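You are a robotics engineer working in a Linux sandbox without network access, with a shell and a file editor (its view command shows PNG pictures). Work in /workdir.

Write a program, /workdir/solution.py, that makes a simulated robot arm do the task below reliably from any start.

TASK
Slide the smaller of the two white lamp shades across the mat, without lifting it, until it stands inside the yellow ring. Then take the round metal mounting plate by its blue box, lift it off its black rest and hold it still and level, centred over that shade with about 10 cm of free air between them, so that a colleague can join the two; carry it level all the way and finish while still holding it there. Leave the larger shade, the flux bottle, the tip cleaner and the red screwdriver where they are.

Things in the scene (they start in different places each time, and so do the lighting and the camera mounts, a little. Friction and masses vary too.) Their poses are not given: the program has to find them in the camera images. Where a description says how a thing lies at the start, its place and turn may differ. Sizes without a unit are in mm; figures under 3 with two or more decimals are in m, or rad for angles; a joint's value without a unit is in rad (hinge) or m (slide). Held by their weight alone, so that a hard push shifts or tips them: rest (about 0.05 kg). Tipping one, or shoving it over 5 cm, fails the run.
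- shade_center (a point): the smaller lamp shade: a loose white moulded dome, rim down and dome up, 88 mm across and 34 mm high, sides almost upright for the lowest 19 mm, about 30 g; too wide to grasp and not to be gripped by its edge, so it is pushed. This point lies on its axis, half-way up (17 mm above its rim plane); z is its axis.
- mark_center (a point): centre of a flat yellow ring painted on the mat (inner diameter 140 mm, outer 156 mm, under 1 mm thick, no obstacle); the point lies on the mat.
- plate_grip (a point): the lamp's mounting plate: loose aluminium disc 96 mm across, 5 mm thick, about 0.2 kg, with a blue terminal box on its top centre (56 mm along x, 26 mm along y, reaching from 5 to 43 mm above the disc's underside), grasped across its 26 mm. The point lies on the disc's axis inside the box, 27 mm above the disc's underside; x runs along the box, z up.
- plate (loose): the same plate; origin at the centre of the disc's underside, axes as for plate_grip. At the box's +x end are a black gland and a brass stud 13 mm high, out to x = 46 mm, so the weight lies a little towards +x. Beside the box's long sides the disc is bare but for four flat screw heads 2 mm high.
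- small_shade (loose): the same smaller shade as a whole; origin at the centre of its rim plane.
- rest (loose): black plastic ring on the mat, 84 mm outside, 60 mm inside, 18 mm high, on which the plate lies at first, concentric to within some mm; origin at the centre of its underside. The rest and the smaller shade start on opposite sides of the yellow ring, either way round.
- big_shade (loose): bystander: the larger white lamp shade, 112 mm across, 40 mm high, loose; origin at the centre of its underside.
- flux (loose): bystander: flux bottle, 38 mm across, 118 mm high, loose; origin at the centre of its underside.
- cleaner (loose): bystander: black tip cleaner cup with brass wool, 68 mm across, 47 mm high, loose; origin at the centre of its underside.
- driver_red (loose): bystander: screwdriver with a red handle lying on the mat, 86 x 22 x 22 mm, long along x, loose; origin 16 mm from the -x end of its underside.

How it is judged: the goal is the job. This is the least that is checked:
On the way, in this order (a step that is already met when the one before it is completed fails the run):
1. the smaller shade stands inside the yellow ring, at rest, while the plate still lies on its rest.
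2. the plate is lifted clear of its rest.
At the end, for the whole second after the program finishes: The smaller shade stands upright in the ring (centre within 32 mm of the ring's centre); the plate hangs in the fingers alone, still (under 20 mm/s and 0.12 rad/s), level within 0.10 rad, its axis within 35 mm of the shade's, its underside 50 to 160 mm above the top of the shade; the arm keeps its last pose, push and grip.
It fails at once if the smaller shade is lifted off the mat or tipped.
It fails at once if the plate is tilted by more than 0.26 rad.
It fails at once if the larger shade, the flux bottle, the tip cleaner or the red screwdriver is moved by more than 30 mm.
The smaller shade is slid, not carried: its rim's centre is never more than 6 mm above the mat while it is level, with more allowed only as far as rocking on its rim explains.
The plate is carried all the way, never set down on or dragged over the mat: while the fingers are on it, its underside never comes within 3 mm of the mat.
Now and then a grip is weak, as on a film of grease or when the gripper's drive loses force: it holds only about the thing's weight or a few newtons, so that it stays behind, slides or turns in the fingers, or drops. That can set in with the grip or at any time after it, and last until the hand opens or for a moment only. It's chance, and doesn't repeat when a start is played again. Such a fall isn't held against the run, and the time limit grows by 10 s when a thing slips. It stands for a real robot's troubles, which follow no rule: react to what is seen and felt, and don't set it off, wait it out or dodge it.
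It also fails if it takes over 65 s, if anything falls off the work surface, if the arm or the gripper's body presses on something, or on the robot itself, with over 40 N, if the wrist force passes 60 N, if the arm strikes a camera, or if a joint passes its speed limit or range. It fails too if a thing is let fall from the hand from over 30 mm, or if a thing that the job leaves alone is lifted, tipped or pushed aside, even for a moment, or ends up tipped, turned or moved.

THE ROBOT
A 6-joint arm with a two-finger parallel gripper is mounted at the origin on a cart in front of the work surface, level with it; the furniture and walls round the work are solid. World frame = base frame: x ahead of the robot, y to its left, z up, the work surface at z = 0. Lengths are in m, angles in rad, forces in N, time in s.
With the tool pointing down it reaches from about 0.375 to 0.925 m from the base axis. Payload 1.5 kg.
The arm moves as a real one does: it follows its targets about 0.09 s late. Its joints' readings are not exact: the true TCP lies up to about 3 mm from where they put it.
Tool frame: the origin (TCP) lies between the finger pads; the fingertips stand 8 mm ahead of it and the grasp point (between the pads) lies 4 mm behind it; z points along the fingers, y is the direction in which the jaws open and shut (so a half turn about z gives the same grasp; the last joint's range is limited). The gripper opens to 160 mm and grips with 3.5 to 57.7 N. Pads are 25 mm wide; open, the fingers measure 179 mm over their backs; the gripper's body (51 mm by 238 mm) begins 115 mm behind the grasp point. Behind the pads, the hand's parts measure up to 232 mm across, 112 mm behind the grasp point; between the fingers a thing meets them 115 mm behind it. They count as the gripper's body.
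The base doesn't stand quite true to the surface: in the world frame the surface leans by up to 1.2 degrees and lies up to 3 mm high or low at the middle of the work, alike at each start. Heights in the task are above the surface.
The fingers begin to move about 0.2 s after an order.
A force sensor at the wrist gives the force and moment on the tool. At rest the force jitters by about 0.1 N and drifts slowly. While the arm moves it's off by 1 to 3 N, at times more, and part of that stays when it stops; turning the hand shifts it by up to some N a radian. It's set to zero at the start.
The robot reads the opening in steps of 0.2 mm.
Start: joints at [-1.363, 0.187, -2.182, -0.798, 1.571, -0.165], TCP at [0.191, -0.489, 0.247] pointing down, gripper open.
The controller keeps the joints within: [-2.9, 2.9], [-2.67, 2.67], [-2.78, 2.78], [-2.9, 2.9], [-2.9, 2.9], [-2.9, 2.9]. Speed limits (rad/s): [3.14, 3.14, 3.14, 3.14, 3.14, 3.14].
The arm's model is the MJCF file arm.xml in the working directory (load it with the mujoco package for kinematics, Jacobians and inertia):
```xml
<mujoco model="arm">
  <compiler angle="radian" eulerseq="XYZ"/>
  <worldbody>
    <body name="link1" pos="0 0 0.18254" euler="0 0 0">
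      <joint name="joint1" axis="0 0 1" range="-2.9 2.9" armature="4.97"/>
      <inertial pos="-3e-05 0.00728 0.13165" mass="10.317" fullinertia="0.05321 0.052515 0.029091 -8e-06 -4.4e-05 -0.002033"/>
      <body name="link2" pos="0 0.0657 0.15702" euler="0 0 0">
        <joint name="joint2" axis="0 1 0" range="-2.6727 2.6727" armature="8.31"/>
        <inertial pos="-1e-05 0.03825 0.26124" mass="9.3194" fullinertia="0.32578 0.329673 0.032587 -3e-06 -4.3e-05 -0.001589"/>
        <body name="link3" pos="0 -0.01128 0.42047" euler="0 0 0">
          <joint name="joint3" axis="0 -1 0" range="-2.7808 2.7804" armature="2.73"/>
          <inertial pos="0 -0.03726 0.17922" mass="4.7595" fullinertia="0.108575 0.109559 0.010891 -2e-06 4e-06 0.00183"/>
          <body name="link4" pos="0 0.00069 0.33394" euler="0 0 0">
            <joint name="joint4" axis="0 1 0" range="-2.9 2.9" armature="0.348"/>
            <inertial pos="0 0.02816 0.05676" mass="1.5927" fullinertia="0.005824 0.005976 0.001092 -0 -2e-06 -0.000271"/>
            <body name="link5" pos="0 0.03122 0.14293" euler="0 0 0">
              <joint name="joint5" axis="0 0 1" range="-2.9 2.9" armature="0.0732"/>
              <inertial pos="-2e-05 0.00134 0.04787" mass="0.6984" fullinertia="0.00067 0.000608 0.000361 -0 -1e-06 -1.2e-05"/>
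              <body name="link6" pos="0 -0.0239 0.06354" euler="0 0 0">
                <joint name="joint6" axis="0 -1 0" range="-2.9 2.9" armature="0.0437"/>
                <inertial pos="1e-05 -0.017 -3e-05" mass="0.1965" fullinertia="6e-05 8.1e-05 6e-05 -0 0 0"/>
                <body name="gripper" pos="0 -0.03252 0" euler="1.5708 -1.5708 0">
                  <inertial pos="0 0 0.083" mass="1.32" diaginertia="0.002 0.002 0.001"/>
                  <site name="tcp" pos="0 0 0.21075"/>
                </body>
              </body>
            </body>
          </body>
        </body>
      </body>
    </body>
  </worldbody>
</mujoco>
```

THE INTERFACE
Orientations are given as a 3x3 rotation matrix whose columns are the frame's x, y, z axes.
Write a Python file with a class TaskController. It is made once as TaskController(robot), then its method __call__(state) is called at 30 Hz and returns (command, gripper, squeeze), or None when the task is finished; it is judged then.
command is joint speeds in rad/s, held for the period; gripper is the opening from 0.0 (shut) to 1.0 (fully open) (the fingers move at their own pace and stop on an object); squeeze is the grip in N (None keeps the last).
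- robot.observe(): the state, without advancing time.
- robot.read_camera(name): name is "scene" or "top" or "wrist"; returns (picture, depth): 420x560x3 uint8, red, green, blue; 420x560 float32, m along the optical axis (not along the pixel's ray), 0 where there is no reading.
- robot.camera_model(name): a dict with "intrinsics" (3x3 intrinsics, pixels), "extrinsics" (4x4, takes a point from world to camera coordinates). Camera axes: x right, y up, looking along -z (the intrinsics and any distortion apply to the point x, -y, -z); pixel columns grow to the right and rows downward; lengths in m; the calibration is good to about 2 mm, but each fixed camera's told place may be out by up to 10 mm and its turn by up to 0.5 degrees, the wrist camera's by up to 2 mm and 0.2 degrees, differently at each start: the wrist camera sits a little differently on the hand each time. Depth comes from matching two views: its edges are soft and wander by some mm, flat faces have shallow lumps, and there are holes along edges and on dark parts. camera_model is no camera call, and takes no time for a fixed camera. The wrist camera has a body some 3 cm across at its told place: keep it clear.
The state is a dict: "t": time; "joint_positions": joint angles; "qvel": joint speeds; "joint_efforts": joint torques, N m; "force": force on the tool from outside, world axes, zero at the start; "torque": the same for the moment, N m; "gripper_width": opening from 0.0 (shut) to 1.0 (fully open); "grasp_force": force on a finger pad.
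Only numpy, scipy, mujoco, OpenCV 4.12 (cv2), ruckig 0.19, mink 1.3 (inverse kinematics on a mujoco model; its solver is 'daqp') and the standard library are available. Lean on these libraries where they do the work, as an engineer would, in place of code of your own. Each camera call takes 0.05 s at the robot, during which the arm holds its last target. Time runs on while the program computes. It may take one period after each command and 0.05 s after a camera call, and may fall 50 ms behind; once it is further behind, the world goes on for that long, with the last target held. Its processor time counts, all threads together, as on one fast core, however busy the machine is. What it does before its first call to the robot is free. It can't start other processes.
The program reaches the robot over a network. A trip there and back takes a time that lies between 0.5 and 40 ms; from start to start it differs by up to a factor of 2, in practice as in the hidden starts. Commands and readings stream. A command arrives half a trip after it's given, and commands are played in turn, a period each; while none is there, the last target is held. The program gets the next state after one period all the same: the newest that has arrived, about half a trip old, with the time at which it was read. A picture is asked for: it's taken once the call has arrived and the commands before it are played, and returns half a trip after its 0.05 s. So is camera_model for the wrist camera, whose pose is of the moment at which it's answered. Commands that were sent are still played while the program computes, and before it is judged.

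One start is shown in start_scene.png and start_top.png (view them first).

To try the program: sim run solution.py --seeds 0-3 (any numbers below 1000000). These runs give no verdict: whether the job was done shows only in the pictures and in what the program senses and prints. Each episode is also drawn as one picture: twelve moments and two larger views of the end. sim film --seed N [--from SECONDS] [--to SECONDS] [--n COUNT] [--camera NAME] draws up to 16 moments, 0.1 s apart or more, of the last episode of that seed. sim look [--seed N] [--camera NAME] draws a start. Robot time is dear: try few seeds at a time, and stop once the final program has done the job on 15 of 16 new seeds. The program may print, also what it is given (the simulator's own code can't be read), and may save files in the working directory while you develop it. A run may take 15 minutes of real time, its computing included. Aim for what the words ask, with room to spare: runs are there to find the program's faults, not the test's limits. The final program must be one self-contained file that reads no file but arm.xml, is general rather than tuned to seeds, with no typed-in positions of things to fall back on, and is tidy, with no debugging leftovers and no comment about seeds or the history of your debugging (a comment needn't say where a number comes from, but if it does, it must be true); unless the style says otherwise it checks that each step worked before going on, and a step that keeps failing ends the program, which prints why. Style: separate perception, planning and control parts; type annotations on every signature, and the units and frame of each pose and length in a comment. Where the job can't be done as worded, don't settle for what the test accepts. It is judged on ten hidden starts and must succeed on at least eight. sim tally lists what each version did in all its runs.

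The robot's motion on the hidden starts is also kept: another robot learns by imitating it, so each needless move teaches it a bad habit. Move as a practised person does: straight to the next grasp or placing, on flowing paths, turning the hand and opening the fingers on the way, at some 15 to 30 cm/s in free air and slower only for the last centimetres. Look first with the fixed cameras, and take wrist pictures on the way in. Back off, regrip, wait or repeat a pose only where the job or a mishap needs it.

View /workdir/start_scene.png

View /workdir/start_top.png

```bash
cd /workdir; ls -la; cat arm.xml | head -5; sim --help; sim run --help; sim look --help; sim film --help; nproc; python -V
```

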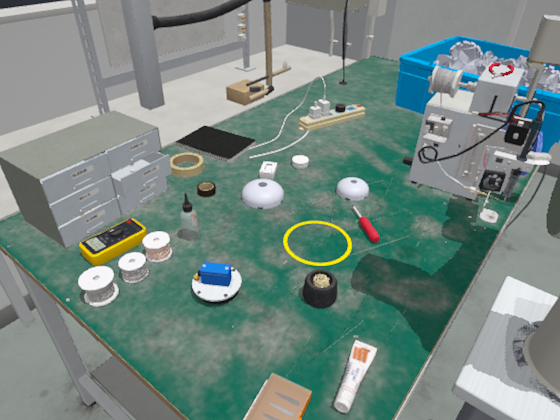

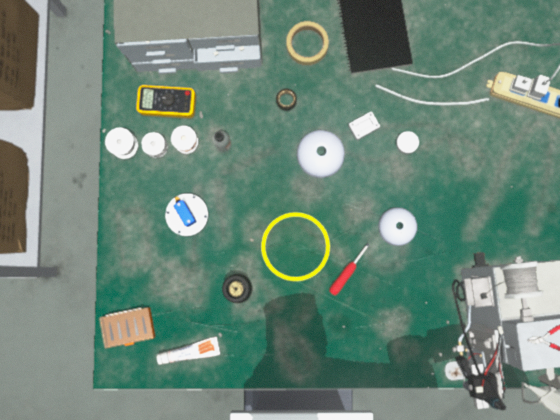

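```text
total 728
drwxr-xr-x  3 agent agent   4096 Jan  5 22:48 .
drwxr-xr-x 23 root  root    4096 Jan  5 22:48 ..
-rw-r--r--  1 agent agent   2090 Jan  1  1970 arm.xml
drwxr-xr-x  2 agent agent   4096 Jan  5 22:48 pics
-rw-r--r--  1 agent agent 347733 Jan  1  1970 start_scene.png
-rw-r--r--  1 agent agent 377637 Jan  1  1970 start_top.png
<mujoco model="arm">
  <compiler angle="radian" eulerseq="XYZ"/>
  <worldbody>
    <body name="link1" pos="0 0 0.18254" euler="0 0 0">
      <joint name="joint1" axis="0 0 1" range="-2.9 2.9" armature="4.97"/>
usage: sim [-h] {run,look,film,tally} ...

positional arguments:
  {run,look,film,tally}

options:
  -h, --help            show this help message and exit
usage: sim run [-h] [--seeds SEEDS] [--film] program

positional arguments:
  program

options:
  -h, --help     show this help message and exit
  --seeds SEEDS
  --film
usage: sim look [-h] [--seed SEED] [--camera CAMERA]

options:
  -h, --help       show this help message and exit
  --seed SEED
  --camera CAMERA
usage: sim film [-h] [--seed SEED] [--from START] [--to STOP] [--n N]
                [--camera CAMERA]

options:
  -h, --help       show this help message and exit
  --seed SEED
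  --from START
  --to STOP
  --n N
  --camera CAMERA
4
Python 3.13.15
```

```bash
cd /workdir; ls -la . pics; sim tally; for s in 1 2 3 4 5 6; do sim look --seed $s --camera top; done; sim look --seed 1 --camera wrist; ls pics
```

```text
.:
total 728
drwxr-xr-x  3 agent agent   4096 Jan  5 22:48 .
drwxr-xr-x 23 root  root    4096 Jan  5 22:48 ..
-rw-r--r--  1 agent agent   2090 Jan  1  1970 arm.xml
drwxr-xr-x  2 agent agent   4096 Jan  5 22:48 pics
-rw-r--r--  1 agent agent 347733 Jan  1  1970 start_scene.png
-rw-r--r--  1 agent agent 377637 Jan  1  1970 start_top.png

pics:
total 8
drwxr-xr-x 2 agent agent 4096 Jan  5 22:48 .
drwxr-xr-x 3 agent agent 4096 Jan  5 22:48 ..
no runs yet
picture: /workdir/pics/look_1.png
picture: /workdir/pics/look_2.png
picture: /workdir/pics/look_3.png
picture: /workdir/pics/look_4.png
picture: /workdir/pics/look_5.png
picture: /workdir/pics/look_6.png
picture: /workdir/pics/look_7.png
look_1.png
look_2.png
look_3.png
look_4.png
look_5.png
look_6.png
look_7.png
```

```bash
cd /workdir; python -c "
import cv2,numpy as np
im=[cv2.imread(f'pics/look_{i}.png') for i in range(1,8)]
print([i.shape for i in im])
cv2.imwrite('pics/m.png',np.vstack([np.hstack(im[:3]),np.hstack(im[3:6])]))"
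```

View /workdir/pics/m.png

View /workdir/pics/look_7.png

```text
[(420, 560, 3), (420, 560, 3), (420, 560, 3), (420, 560, 3), (420, 560, 3), (420, 560, 3), (420, 560, 3)]
```

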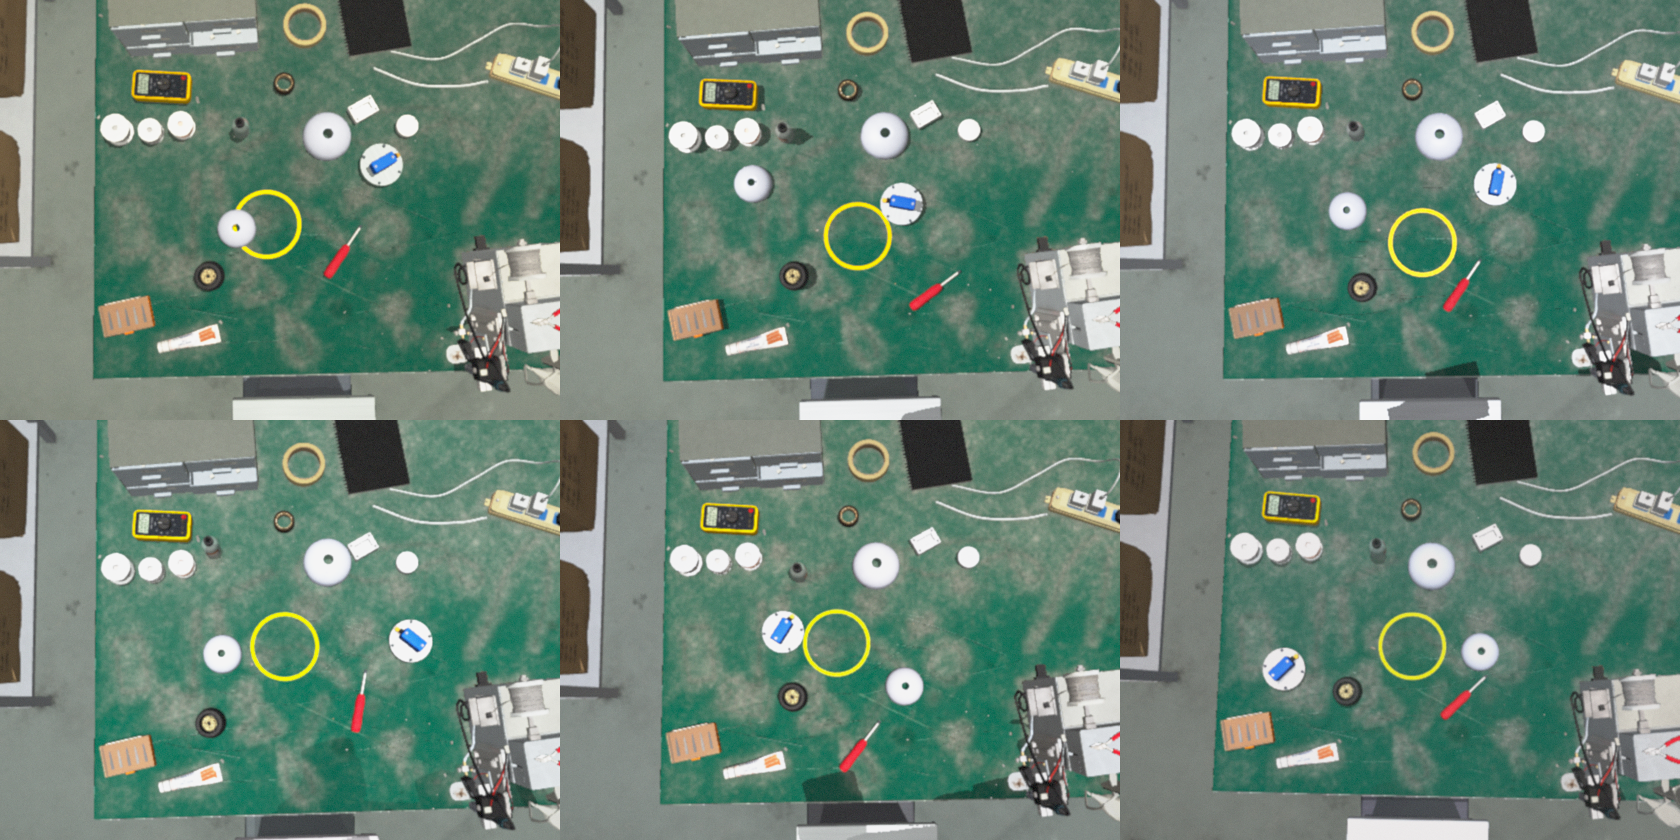

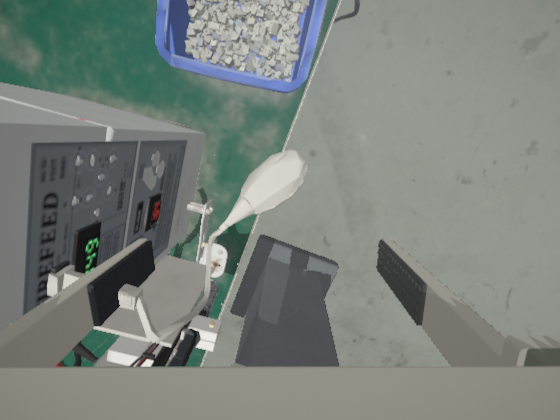

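```bash
cd /workdir; mkdir -p data; cat > probe.py <<'E'
import numpy as np, pickle, os, time
class TaskController:
    def __init__(s, robot): s.r=robot
    def __call__(s, st):
        d={'state':st}
        for c in ('top','scene','wrist'):
            d[c]=(*s.r.read_camera(c), s.r.camera_model(c))
        n=f'/workdir/data/p_{time.time_ns()}.pkl'
        pickle.dump(d,open(n,'wb')); print(n, s.r.observe()['t'])
        return None
E
ls data; sim tally; time sim run probe.py --seeds 0-7; ls data
```

```text
no runs yet
seed 0: ran (1.52 s)
  peaks (forces smoothed over 0.04 s; joint_speed as a share of its limit): {'wrist_N': 0.13, 'joint_speed': 0.0}
  printed:
    /workdir/data/p_1799215405226650988.pkl 0.2083
seed 1: ran (1.52 s)
  peaks (forces smoothed over 0.04 s; joint_speed as a share of its limit): {'wrist_N': 0.13, 'joint_speed': 0.0}
  printed:
    /workdir/data/p_1799215404817531388.pkl 0.2167
seed 2: ran (1.54 s)
  peaks (forces smoothed over 0.04 s; joint_speed as a share of its limit): {'wrist_N': 0.13, 'joint_speed': 0.0}
  printed:
    /workdir/data/p_1799215404823572397.pkl 0.2333
seed 3: ran (1.52 s)
  peaks (forces smoothed over 0.04 s; joint_speed as a share of its limit): {'wrist_N': 0.13, 'joint_speed': 0.0}
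  printed:
    /workdir/data/p_1799215404773597903.pkl 0.2167
seed 4: ran (1.52 s)
  peaks (forces smoothed over 0.04 s; joint_speed as a share of its limit): {'wrist_N': 0.13, 'joint_speed': 0.0}
  printed:
    /workdir/data/p_1799215410878756860.pkl 0.2083
seed 5: ran (1.52 s)
  peaks (forces smoothed over 0.04 s; joint_speed as a share of its limit): {'wrist_N': 0.13, 'joint_speed': 0.0}
  printed:
    /workdir/data/p_1799215410686040503.pkl 0.2167
seed 6: ran (1.52 s)
  peaks (forces smoothed over 0.04 s; joint_speed as a share of its limit): {'wrist_N': 0.13, 'joint_speed': 0.0}
  printed:
    /workdir/data/p_1799215410969887826.pkl 0.2167
seed 7: ran (1.52 s)
  peaks (forces smoothed over 0.04 s; joint_speed as a share of its limit): {'wrist_N': 0.13, 'joint_speed': 0.0}
  printed:
    /workdir/data/p_1799215412588937398.pkl 0.2167
8 run
p_1799215404773597903.pkl
p_1799215404817531388.pkl
p_1799215404823572397.pkl
p_1799215405226650988.pkl
p_1799215410686040503.pkl
p_1799215410878756860.pkl
p_1799215410969887826.pkl
p_1799215412588937398.pkl

real	0m14.295s
user	0m0.024s
sys	0m0.012s
```

```bash
cd /workdir/data; i=0; for n in 05226650988 04817531388 04823572397 04773597903 10878756860 10686040503 10969887826 12588937398; do mv p_17992154$n.pkl s$i.pkl; i=$((i+1)); done; cd ..
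cat > an.py <<'E'
import pickle,numpy as np,cv2,mujoco
np.set_printoptions(precision=4,suppress=True,linewidth=150)
d=pickle.load(open('data/s0.pkl','rb'))
print(d['state'])
def cloud(dep,m):
    K=np.array(m['intrinsics']);T=np.linalg.inv(m['extrinsics'])
    v,u=np.mgrid[:420,:560]
    p=np.stack([(u-K[0,2])/K[0,0]*dep,-(v-K[1,2])/K[1,1]*dep,-dep],-1)
    return p@T[:3,:3].T+T[:3,3]
M=mujoco.MjModel.from_xml_path('arm.xml');D=mujoco.MjData(M);D.qpos[:]=d['state']['joint_positions'];mujoco.mj_forward(M,D)
R=D.site_xmat[0].reshape(3,3);p=D.site_xpos[0];print(R,p);print(D.xpos)
ims=[];allp=[]
for c in('top','scene','wrist'):
    im,dep,m=d[c];print(c,m,np.linalg.inv(m['extrinsics']))
    P=cloud(dep,m);allp.append((P[dep>0],im[dep>0]))
    h=cv2.applyColorMap(np.clip((P[...,2]+.02)/(.1 if c!='wrist' else .4)*255,0,255).astype('uint8'),cv2.COLORMAP_TURBO);h[dep==0]=0
    ims.append(np.vstack([im[...,::-1],h]))
T=np.linalg.inv(d['wrist'][2]['extrinsics']);print('cam in tool',R.T@(T[:3,3]-p),R.T@T[:3,:3])
cv2.imwrite('pics/m.png',np.hstack(ims))
P=np.vstack([a[0] for a in allp]);H=np.full((300,400),-.05)
i=((1.3-P[:,0])/.005).astype(int);j=((1-P[:,1])/.005).astype(int);k=(i>=0)&(i<300)&(j>=0)&(j<400)
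np.maximum.at(H,(i[k],j[k]),P[k,2])
h=cv2.resize(cv2.applyColorMap(np.clip((H+.05)/.5*255,0,255).astype('uint8'),cv2.COLORMAP_TURBO),None,fx=3,fy=3,interpolation=0)
for x in np.arange(0,1.3,.1):cv2.putText(h,f'{x:.1f}',(0,int((1.3-x)*600)),0,.4,(255,255,255));h[int((1.3-x)*600)-1,::4]=255
for y in np.arange(-.9,1,.1):cv2.putText(h,f'{y:.1f}',(int((1-y)*600),10),0,.4,(255,255,255));h[::4,int((1-y)*600)]=255
cv2.imwrite('pics/h.png',h)
print((H[140:240,250:330].reshape(20,5,16,5).max((1,3))*100).astype(int))
E
python an.py
```

View /workdir/pics/m.png

View /workdir/pics/h.png

```text
{'t': 0.0, 'joint_positions': array([-1.3634,  0.1871, -2.1896, -0.7919,  1.5707, -0.1653]), 'qvel': array([ 0.0002,  0.0002, -0.0017,  0.0009, -0.0011, -0.0002]), 'joint_efforts': array([  0.5203, -34.2603,  19.6869,  -5.0243,   0.0299,   0.0064]), 'force': array([0., 0., 0.]), 'torque': array([-0.    , -0.0005,  0.0003]), 'grasp_force': 0.0, 'gripper_width': 1.0001500375093775}
[[ 0.3641 -0.9314 -0.003 ]
 [-0.9313 -0.3641  0.0137]
 [-0.0138 -0.0022 -0.9999]] [ 0.1899 -0.4834  0.2417]
[[ 0.      0.      0.    ]
 [ 0.      0.      0.1825]
 [ 0.0643  0.0135  0.3396]
 [ 0.0694 -0.0653  0.7527]
 [ 0.1176 -0.2915  0.5118]
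 [ 0.1776 -0.4249  0.5098]
 [ 0.1906 -0.4867  0.485 ]
 [ 0.1905 -0.4863  0.4525]]
top {'intrinsics': array([[598.852 ,   0.    , 286.2612],
       [  0.    , 598.852 , 210.7655],
       [  0.    ,   0.    ,   1.    ]]), 'extrinsics': array([[-0.0001, -1.    ,  0.0025,  0.0547],
       [ 0.9963,  0.0001,  0.0855, -0.6   ],
       [-0.0855,  0.0025,  0.9963, -1.3248],
       [ 0.    ,  0.    ,  0.    ,  1.    ]])} [[-0.0001  0.9963 -0.0855  0.4845]
 [-1.      0.0001  0.0025  0.0581]
 [ 0.0025  0.0855  0.9963  1.3711]
 [ 0.      0.      0.      1.    ]]
scene {'intrinsics': array([[412.163 ,   0.    , 281.9427],
       [  0.    , 412.163 , 211.0743],
       [  0.    ,   0.    ,   1.    ]]), 'extrinsics': array([[-0.8407, -0.5415, -0.0037,  0.4832],
       [ 0.3268, -0.5129,  0.7938, -0.2173],
       [-0.4317,  0.6661,  0.6082, -0.7125],
       [ 0.    ,  0.    ,  0.    ,  1.    ]])} [[-0.8407  0.3268 -0.4317  0.1696]
 [-0.5415 -0.5129  0.6661  0.6248]
 [-0.0037  0.7938  0.6082  0.6076]
 [ 0.      0.      0.      1.    ]]
wrist {'intrinsics': array([[295.0617,   0.    , 282.7279],
       [  0.    , 295.0617, 215.0342],
       [  0.    ,   0.    ,   1.    ]]), 'extrinsics': array([[-0.9313, -0.3642, -0.0013, -0.011 ],
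       [ 0.3518, -0.8985, -0.2626, -0.4661],
       [ 0.0945, -0.245 ,  0.9649, -0.5747],
       [ 0.    ,  0.    ,  0.    ,  1.    ]])} [[-0.9313  0.3518  0.0945  0.2079]
 [-0.3642 -0.8985 -0.245  -0.5636]
 [-0.0013 -0.2626  0.9649  0.4321]
 [ 0.      0.      0.      1.    ]]
cam in tool [ 0.0786  0.012  -0.1915] [[ 0.0001  0.9685  0.2492]
 [ 1.      0.0001 -0.0009]
 [-0.0009  0.2492 -0.9684]]
[[ 1  0  0  0  0  0  0  0  0  1  0  0  0  0  0  0]
 [ 0  0  0  0  0  0  0  1  0  2  0  0  0  0  0  0]
 [ 0  0  0  0  1  0  0  0  0  5  3  0  0 10 13 12]
 [ 0  0  0  0  1  6  5  3  1  5 17 16 19  0  0 -5]
 [ 0  0  0  0 31 32 31 27 23 22 21  8  2  0 26 25]
 [ 1  0  0 21 31 31 31 30 23 -5 15 28  0  0 26  0]
 [ 0  0  0 22 31 32 31 30 30 28 28 28 22 21 20 20]
 [ 1  1  0 22 30 31 31 27 26 25 24 23  0  0 26 28]
 [ 1  1  0 21 29 32 32 29 31 31 31 31 30 30  7 29]
 [ 0  0  1 14 31 32 33 32 32 32 32 31 31  8  8  8]
 [12 17  0 17 32 32 32 32 32 32 31 31 30  8  7  6]
 [14 19 22 23 32 32 32 32 32 41 37 31 38 35 38 37]
 [ 1 16 28 28 27 32 43 43 42 40 22 22  0  8  8  6]
 [ 0  1 27 29 28 28 43 43 36 37 31  0  0  8  8  6]
 [ 1  1 26 29 30 29 29 43 36 38 34 34 21 21  8 19]
 [ 3 11 16 27 29 29 27 43 43 38 38 34 21  3  8  9]
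 [ 9 12 15 18 21 25 26 42 43 36 38 13 11  8  0  4]
 [11 -5 -5 -5 20 24 -5 27 36 35 38 38 10  7  7  6]
 [29 14 23 23 21 25 11 28 17 33 38 38 14  8 -5 11]
 [-5 -5  5 -5 -5  2 25 26 -5 33 35 37 -5 -5 -5 -5]]
```

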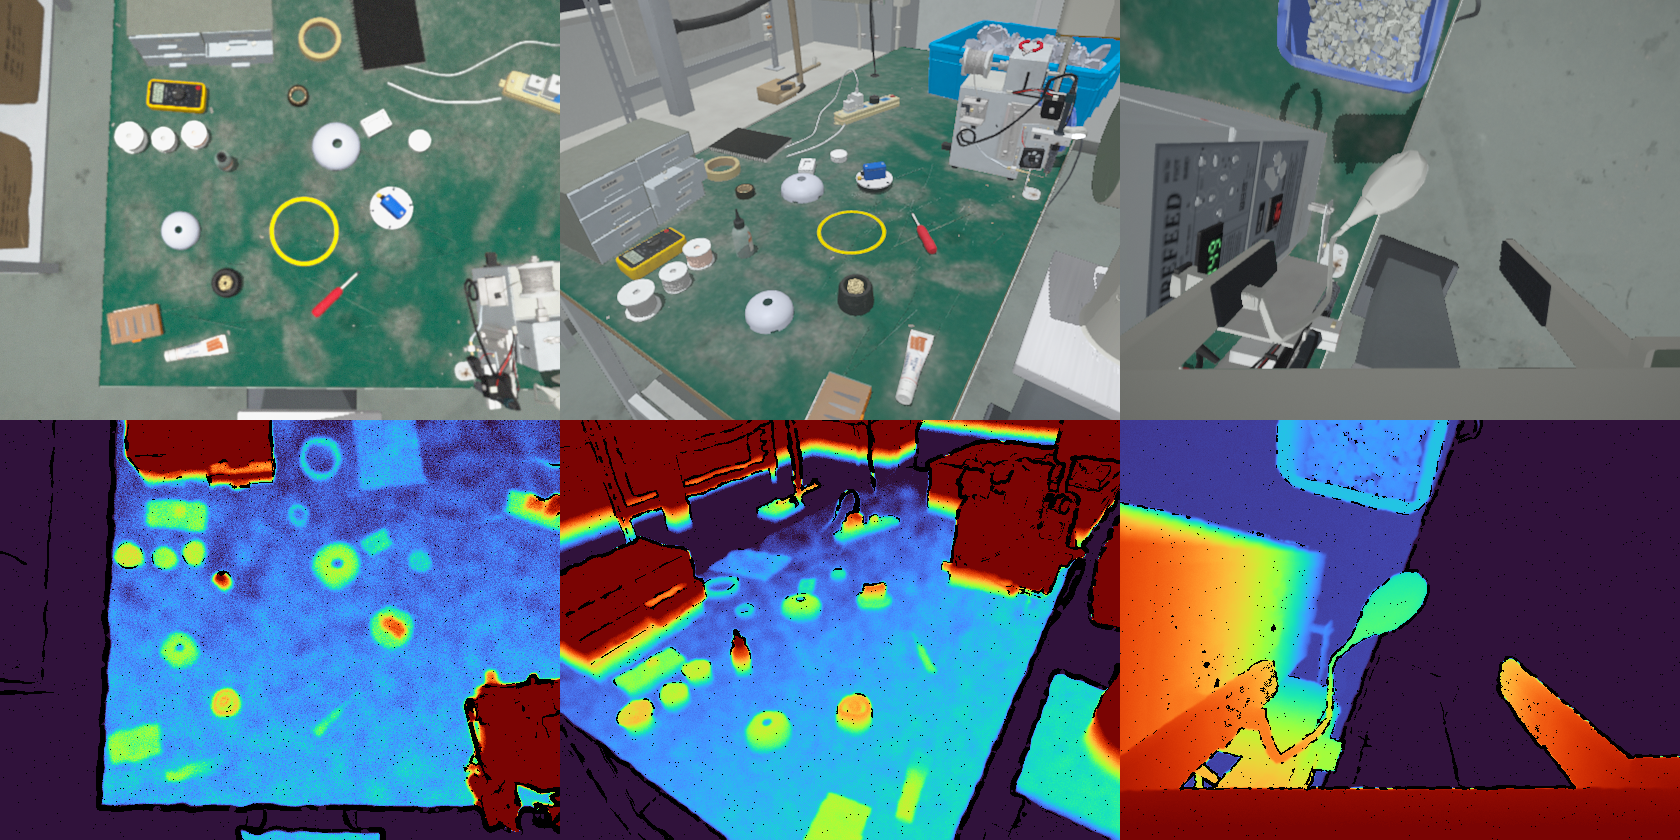

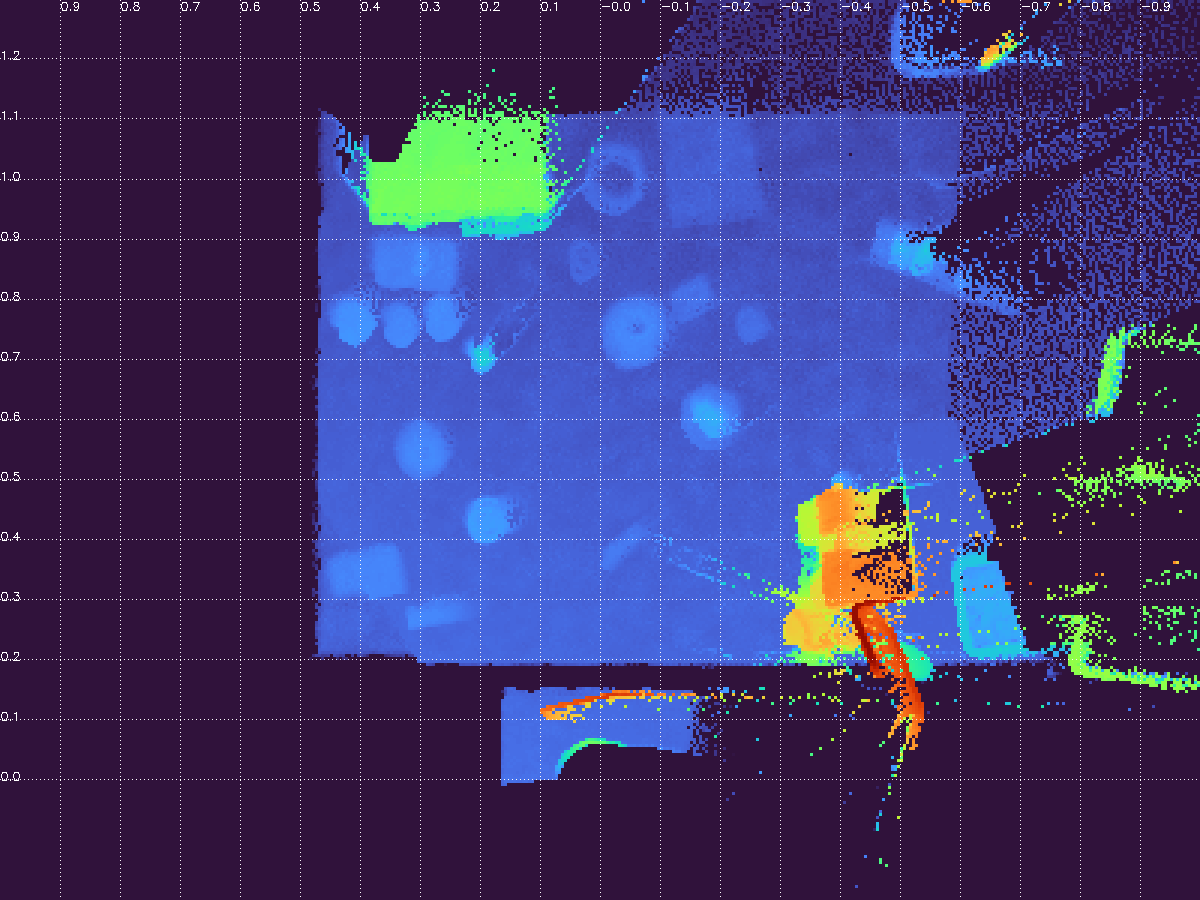

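```bash
cd /workdir; rm -f looks.txt; for s in $(seq 8 55); do echo $s $(sim look --seed $s --camera top) >> looks.txt; done; tail -2 looks.txt; python -c "
import cv2,numpy as np
im=[]
for l in open('looks.txt'):
    w=l.split();i=cv2.imread(w[-1])[95:335,100:500].copy();i=cv2.resize(i,(300,180),interpolation=cv2.INTER_AREA);cv2.putText(i,w[0],(260,20),0,.6,(0,0,255),2);im.append(i)
cv2.imwrite('pics/m.png',np.vstack([np.hstack(im[k:k+6]) for k in range(0,48,6)]))"
cat >> an.py <<'E'
Q=(allp[2][0]-p)@R
for z in np.arange(.01,-.13,-.01):
    k=(abs(Q[:,2]-z)<.003)&(Q[:,1]>.05)&(Q[:,1]<.14)&(abs(Q[:,0])<.05)
    if k.sum()>3:print('finger',round(z,3),np.percentile(Q[k,0],[2,98]),np.percentile(Q[k,1],[2,98]))
E
python an.py | grep finger
```

View /workdir/pics/m.png

```text
54 picture: /workdir/pics/look_54.png
55 picture: /workdir/pics/look_55.png
finger 0.01 [-0.0208  0.0081] [0.0833 0.1134]
finger 0.0 [-0.0217  0.0104] [0.0809 0.1063]
finger -0.01 [-0.0139  0.0103] [0.0809 0.0926]
finger -0.02 [-0.0128  0.0103] [0.0811 0.1031]
finger -0.03 [-0.0198  0.0106] [0.0807 0.1076]
finger -0.04 [-0.0157  0.0109] [0.0808 0.1064]
finger -0.05 [-0.0198  0.0107] [0.0807 0.1046]
finger -0.06 [-0.0133  0.0106] [0.0811 0.0915]
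finger -0.07 [-0.0166  0.0109] [0.0837 0.0962]
finger -0.08 [-0.0128  0.0109] [0.0835 0.0981]
finger -0.09 [-0.0117  0.0109] [0.0834 0.093 ]
finger -0.1 [-0.0031  0.0111] [0.0833 0.0947]
finger -0.11 [0.0046 0.0185] [0.0774 0.098 ]
finger -0.12 [0.013  0.0191] [0.0624 0.092 ]
finger -0.13 [0.0208 0.0229] [0.0506 0.0804]
```

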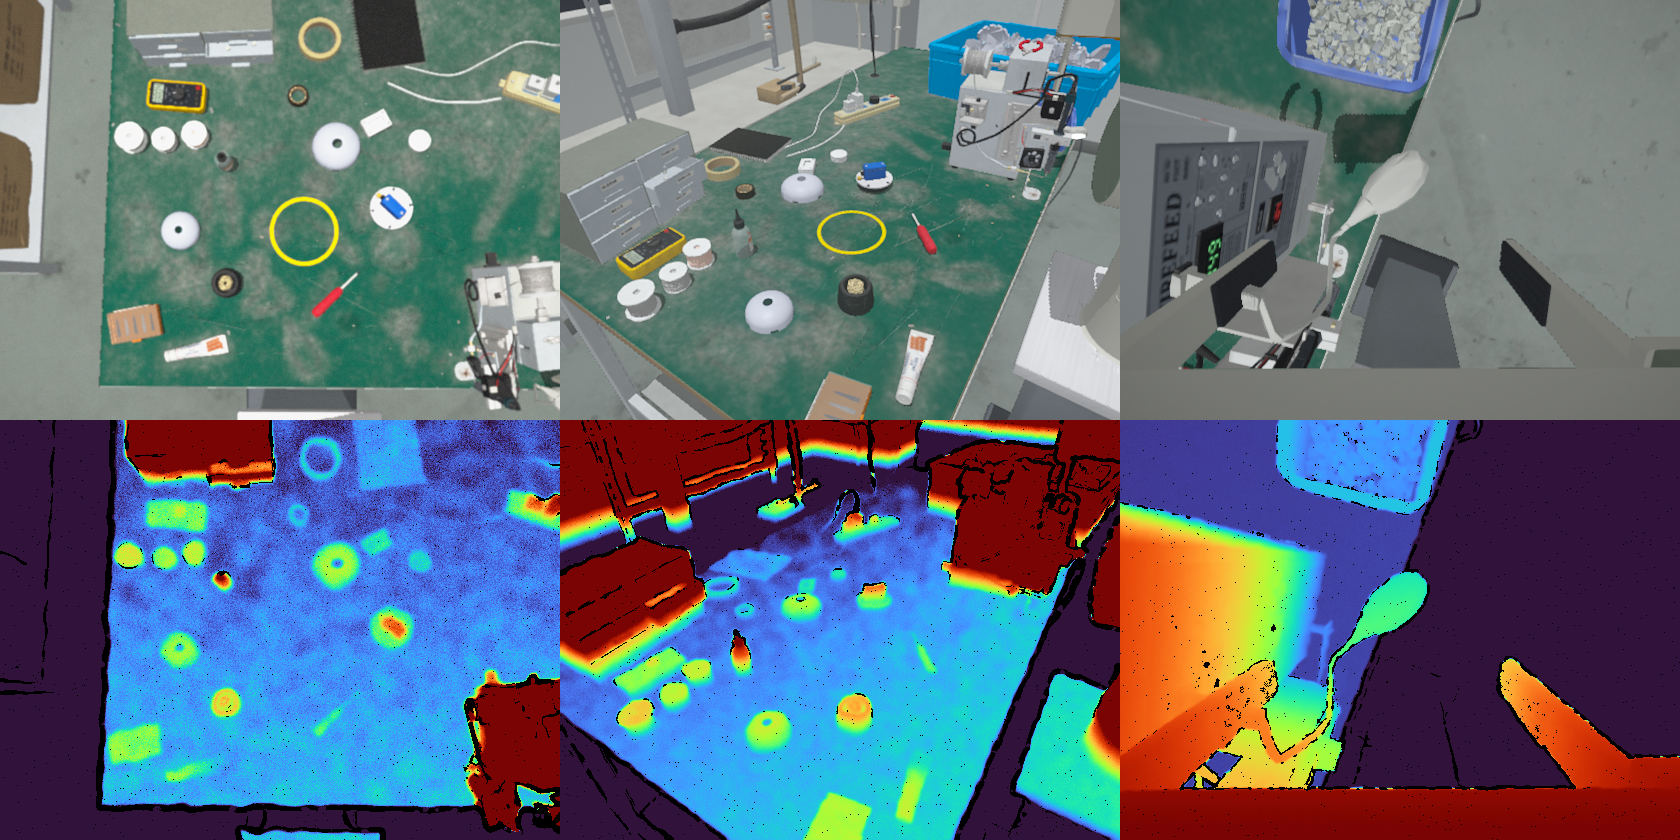

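```bash
cd /workdir; python -c "
import cv2,numpy as np
im=[]
for l in open('looks.txt'):
    w=l.split();i=cv2.imread(w[-1])[95:335,100:500].copy();i=cv2.resize(i,(300,180),interpolation=cv2.INTER_AREA);cv2.putText(i,w[0],(260,20),0,.6,(0,0,255),2);im.append(i)
cv2.imwrite('pics/lay.png',np.vstack([np.hstack(im[k:k+6]) for k in range(0,48,6)]))"
```

View /workdir/pics/lay.png

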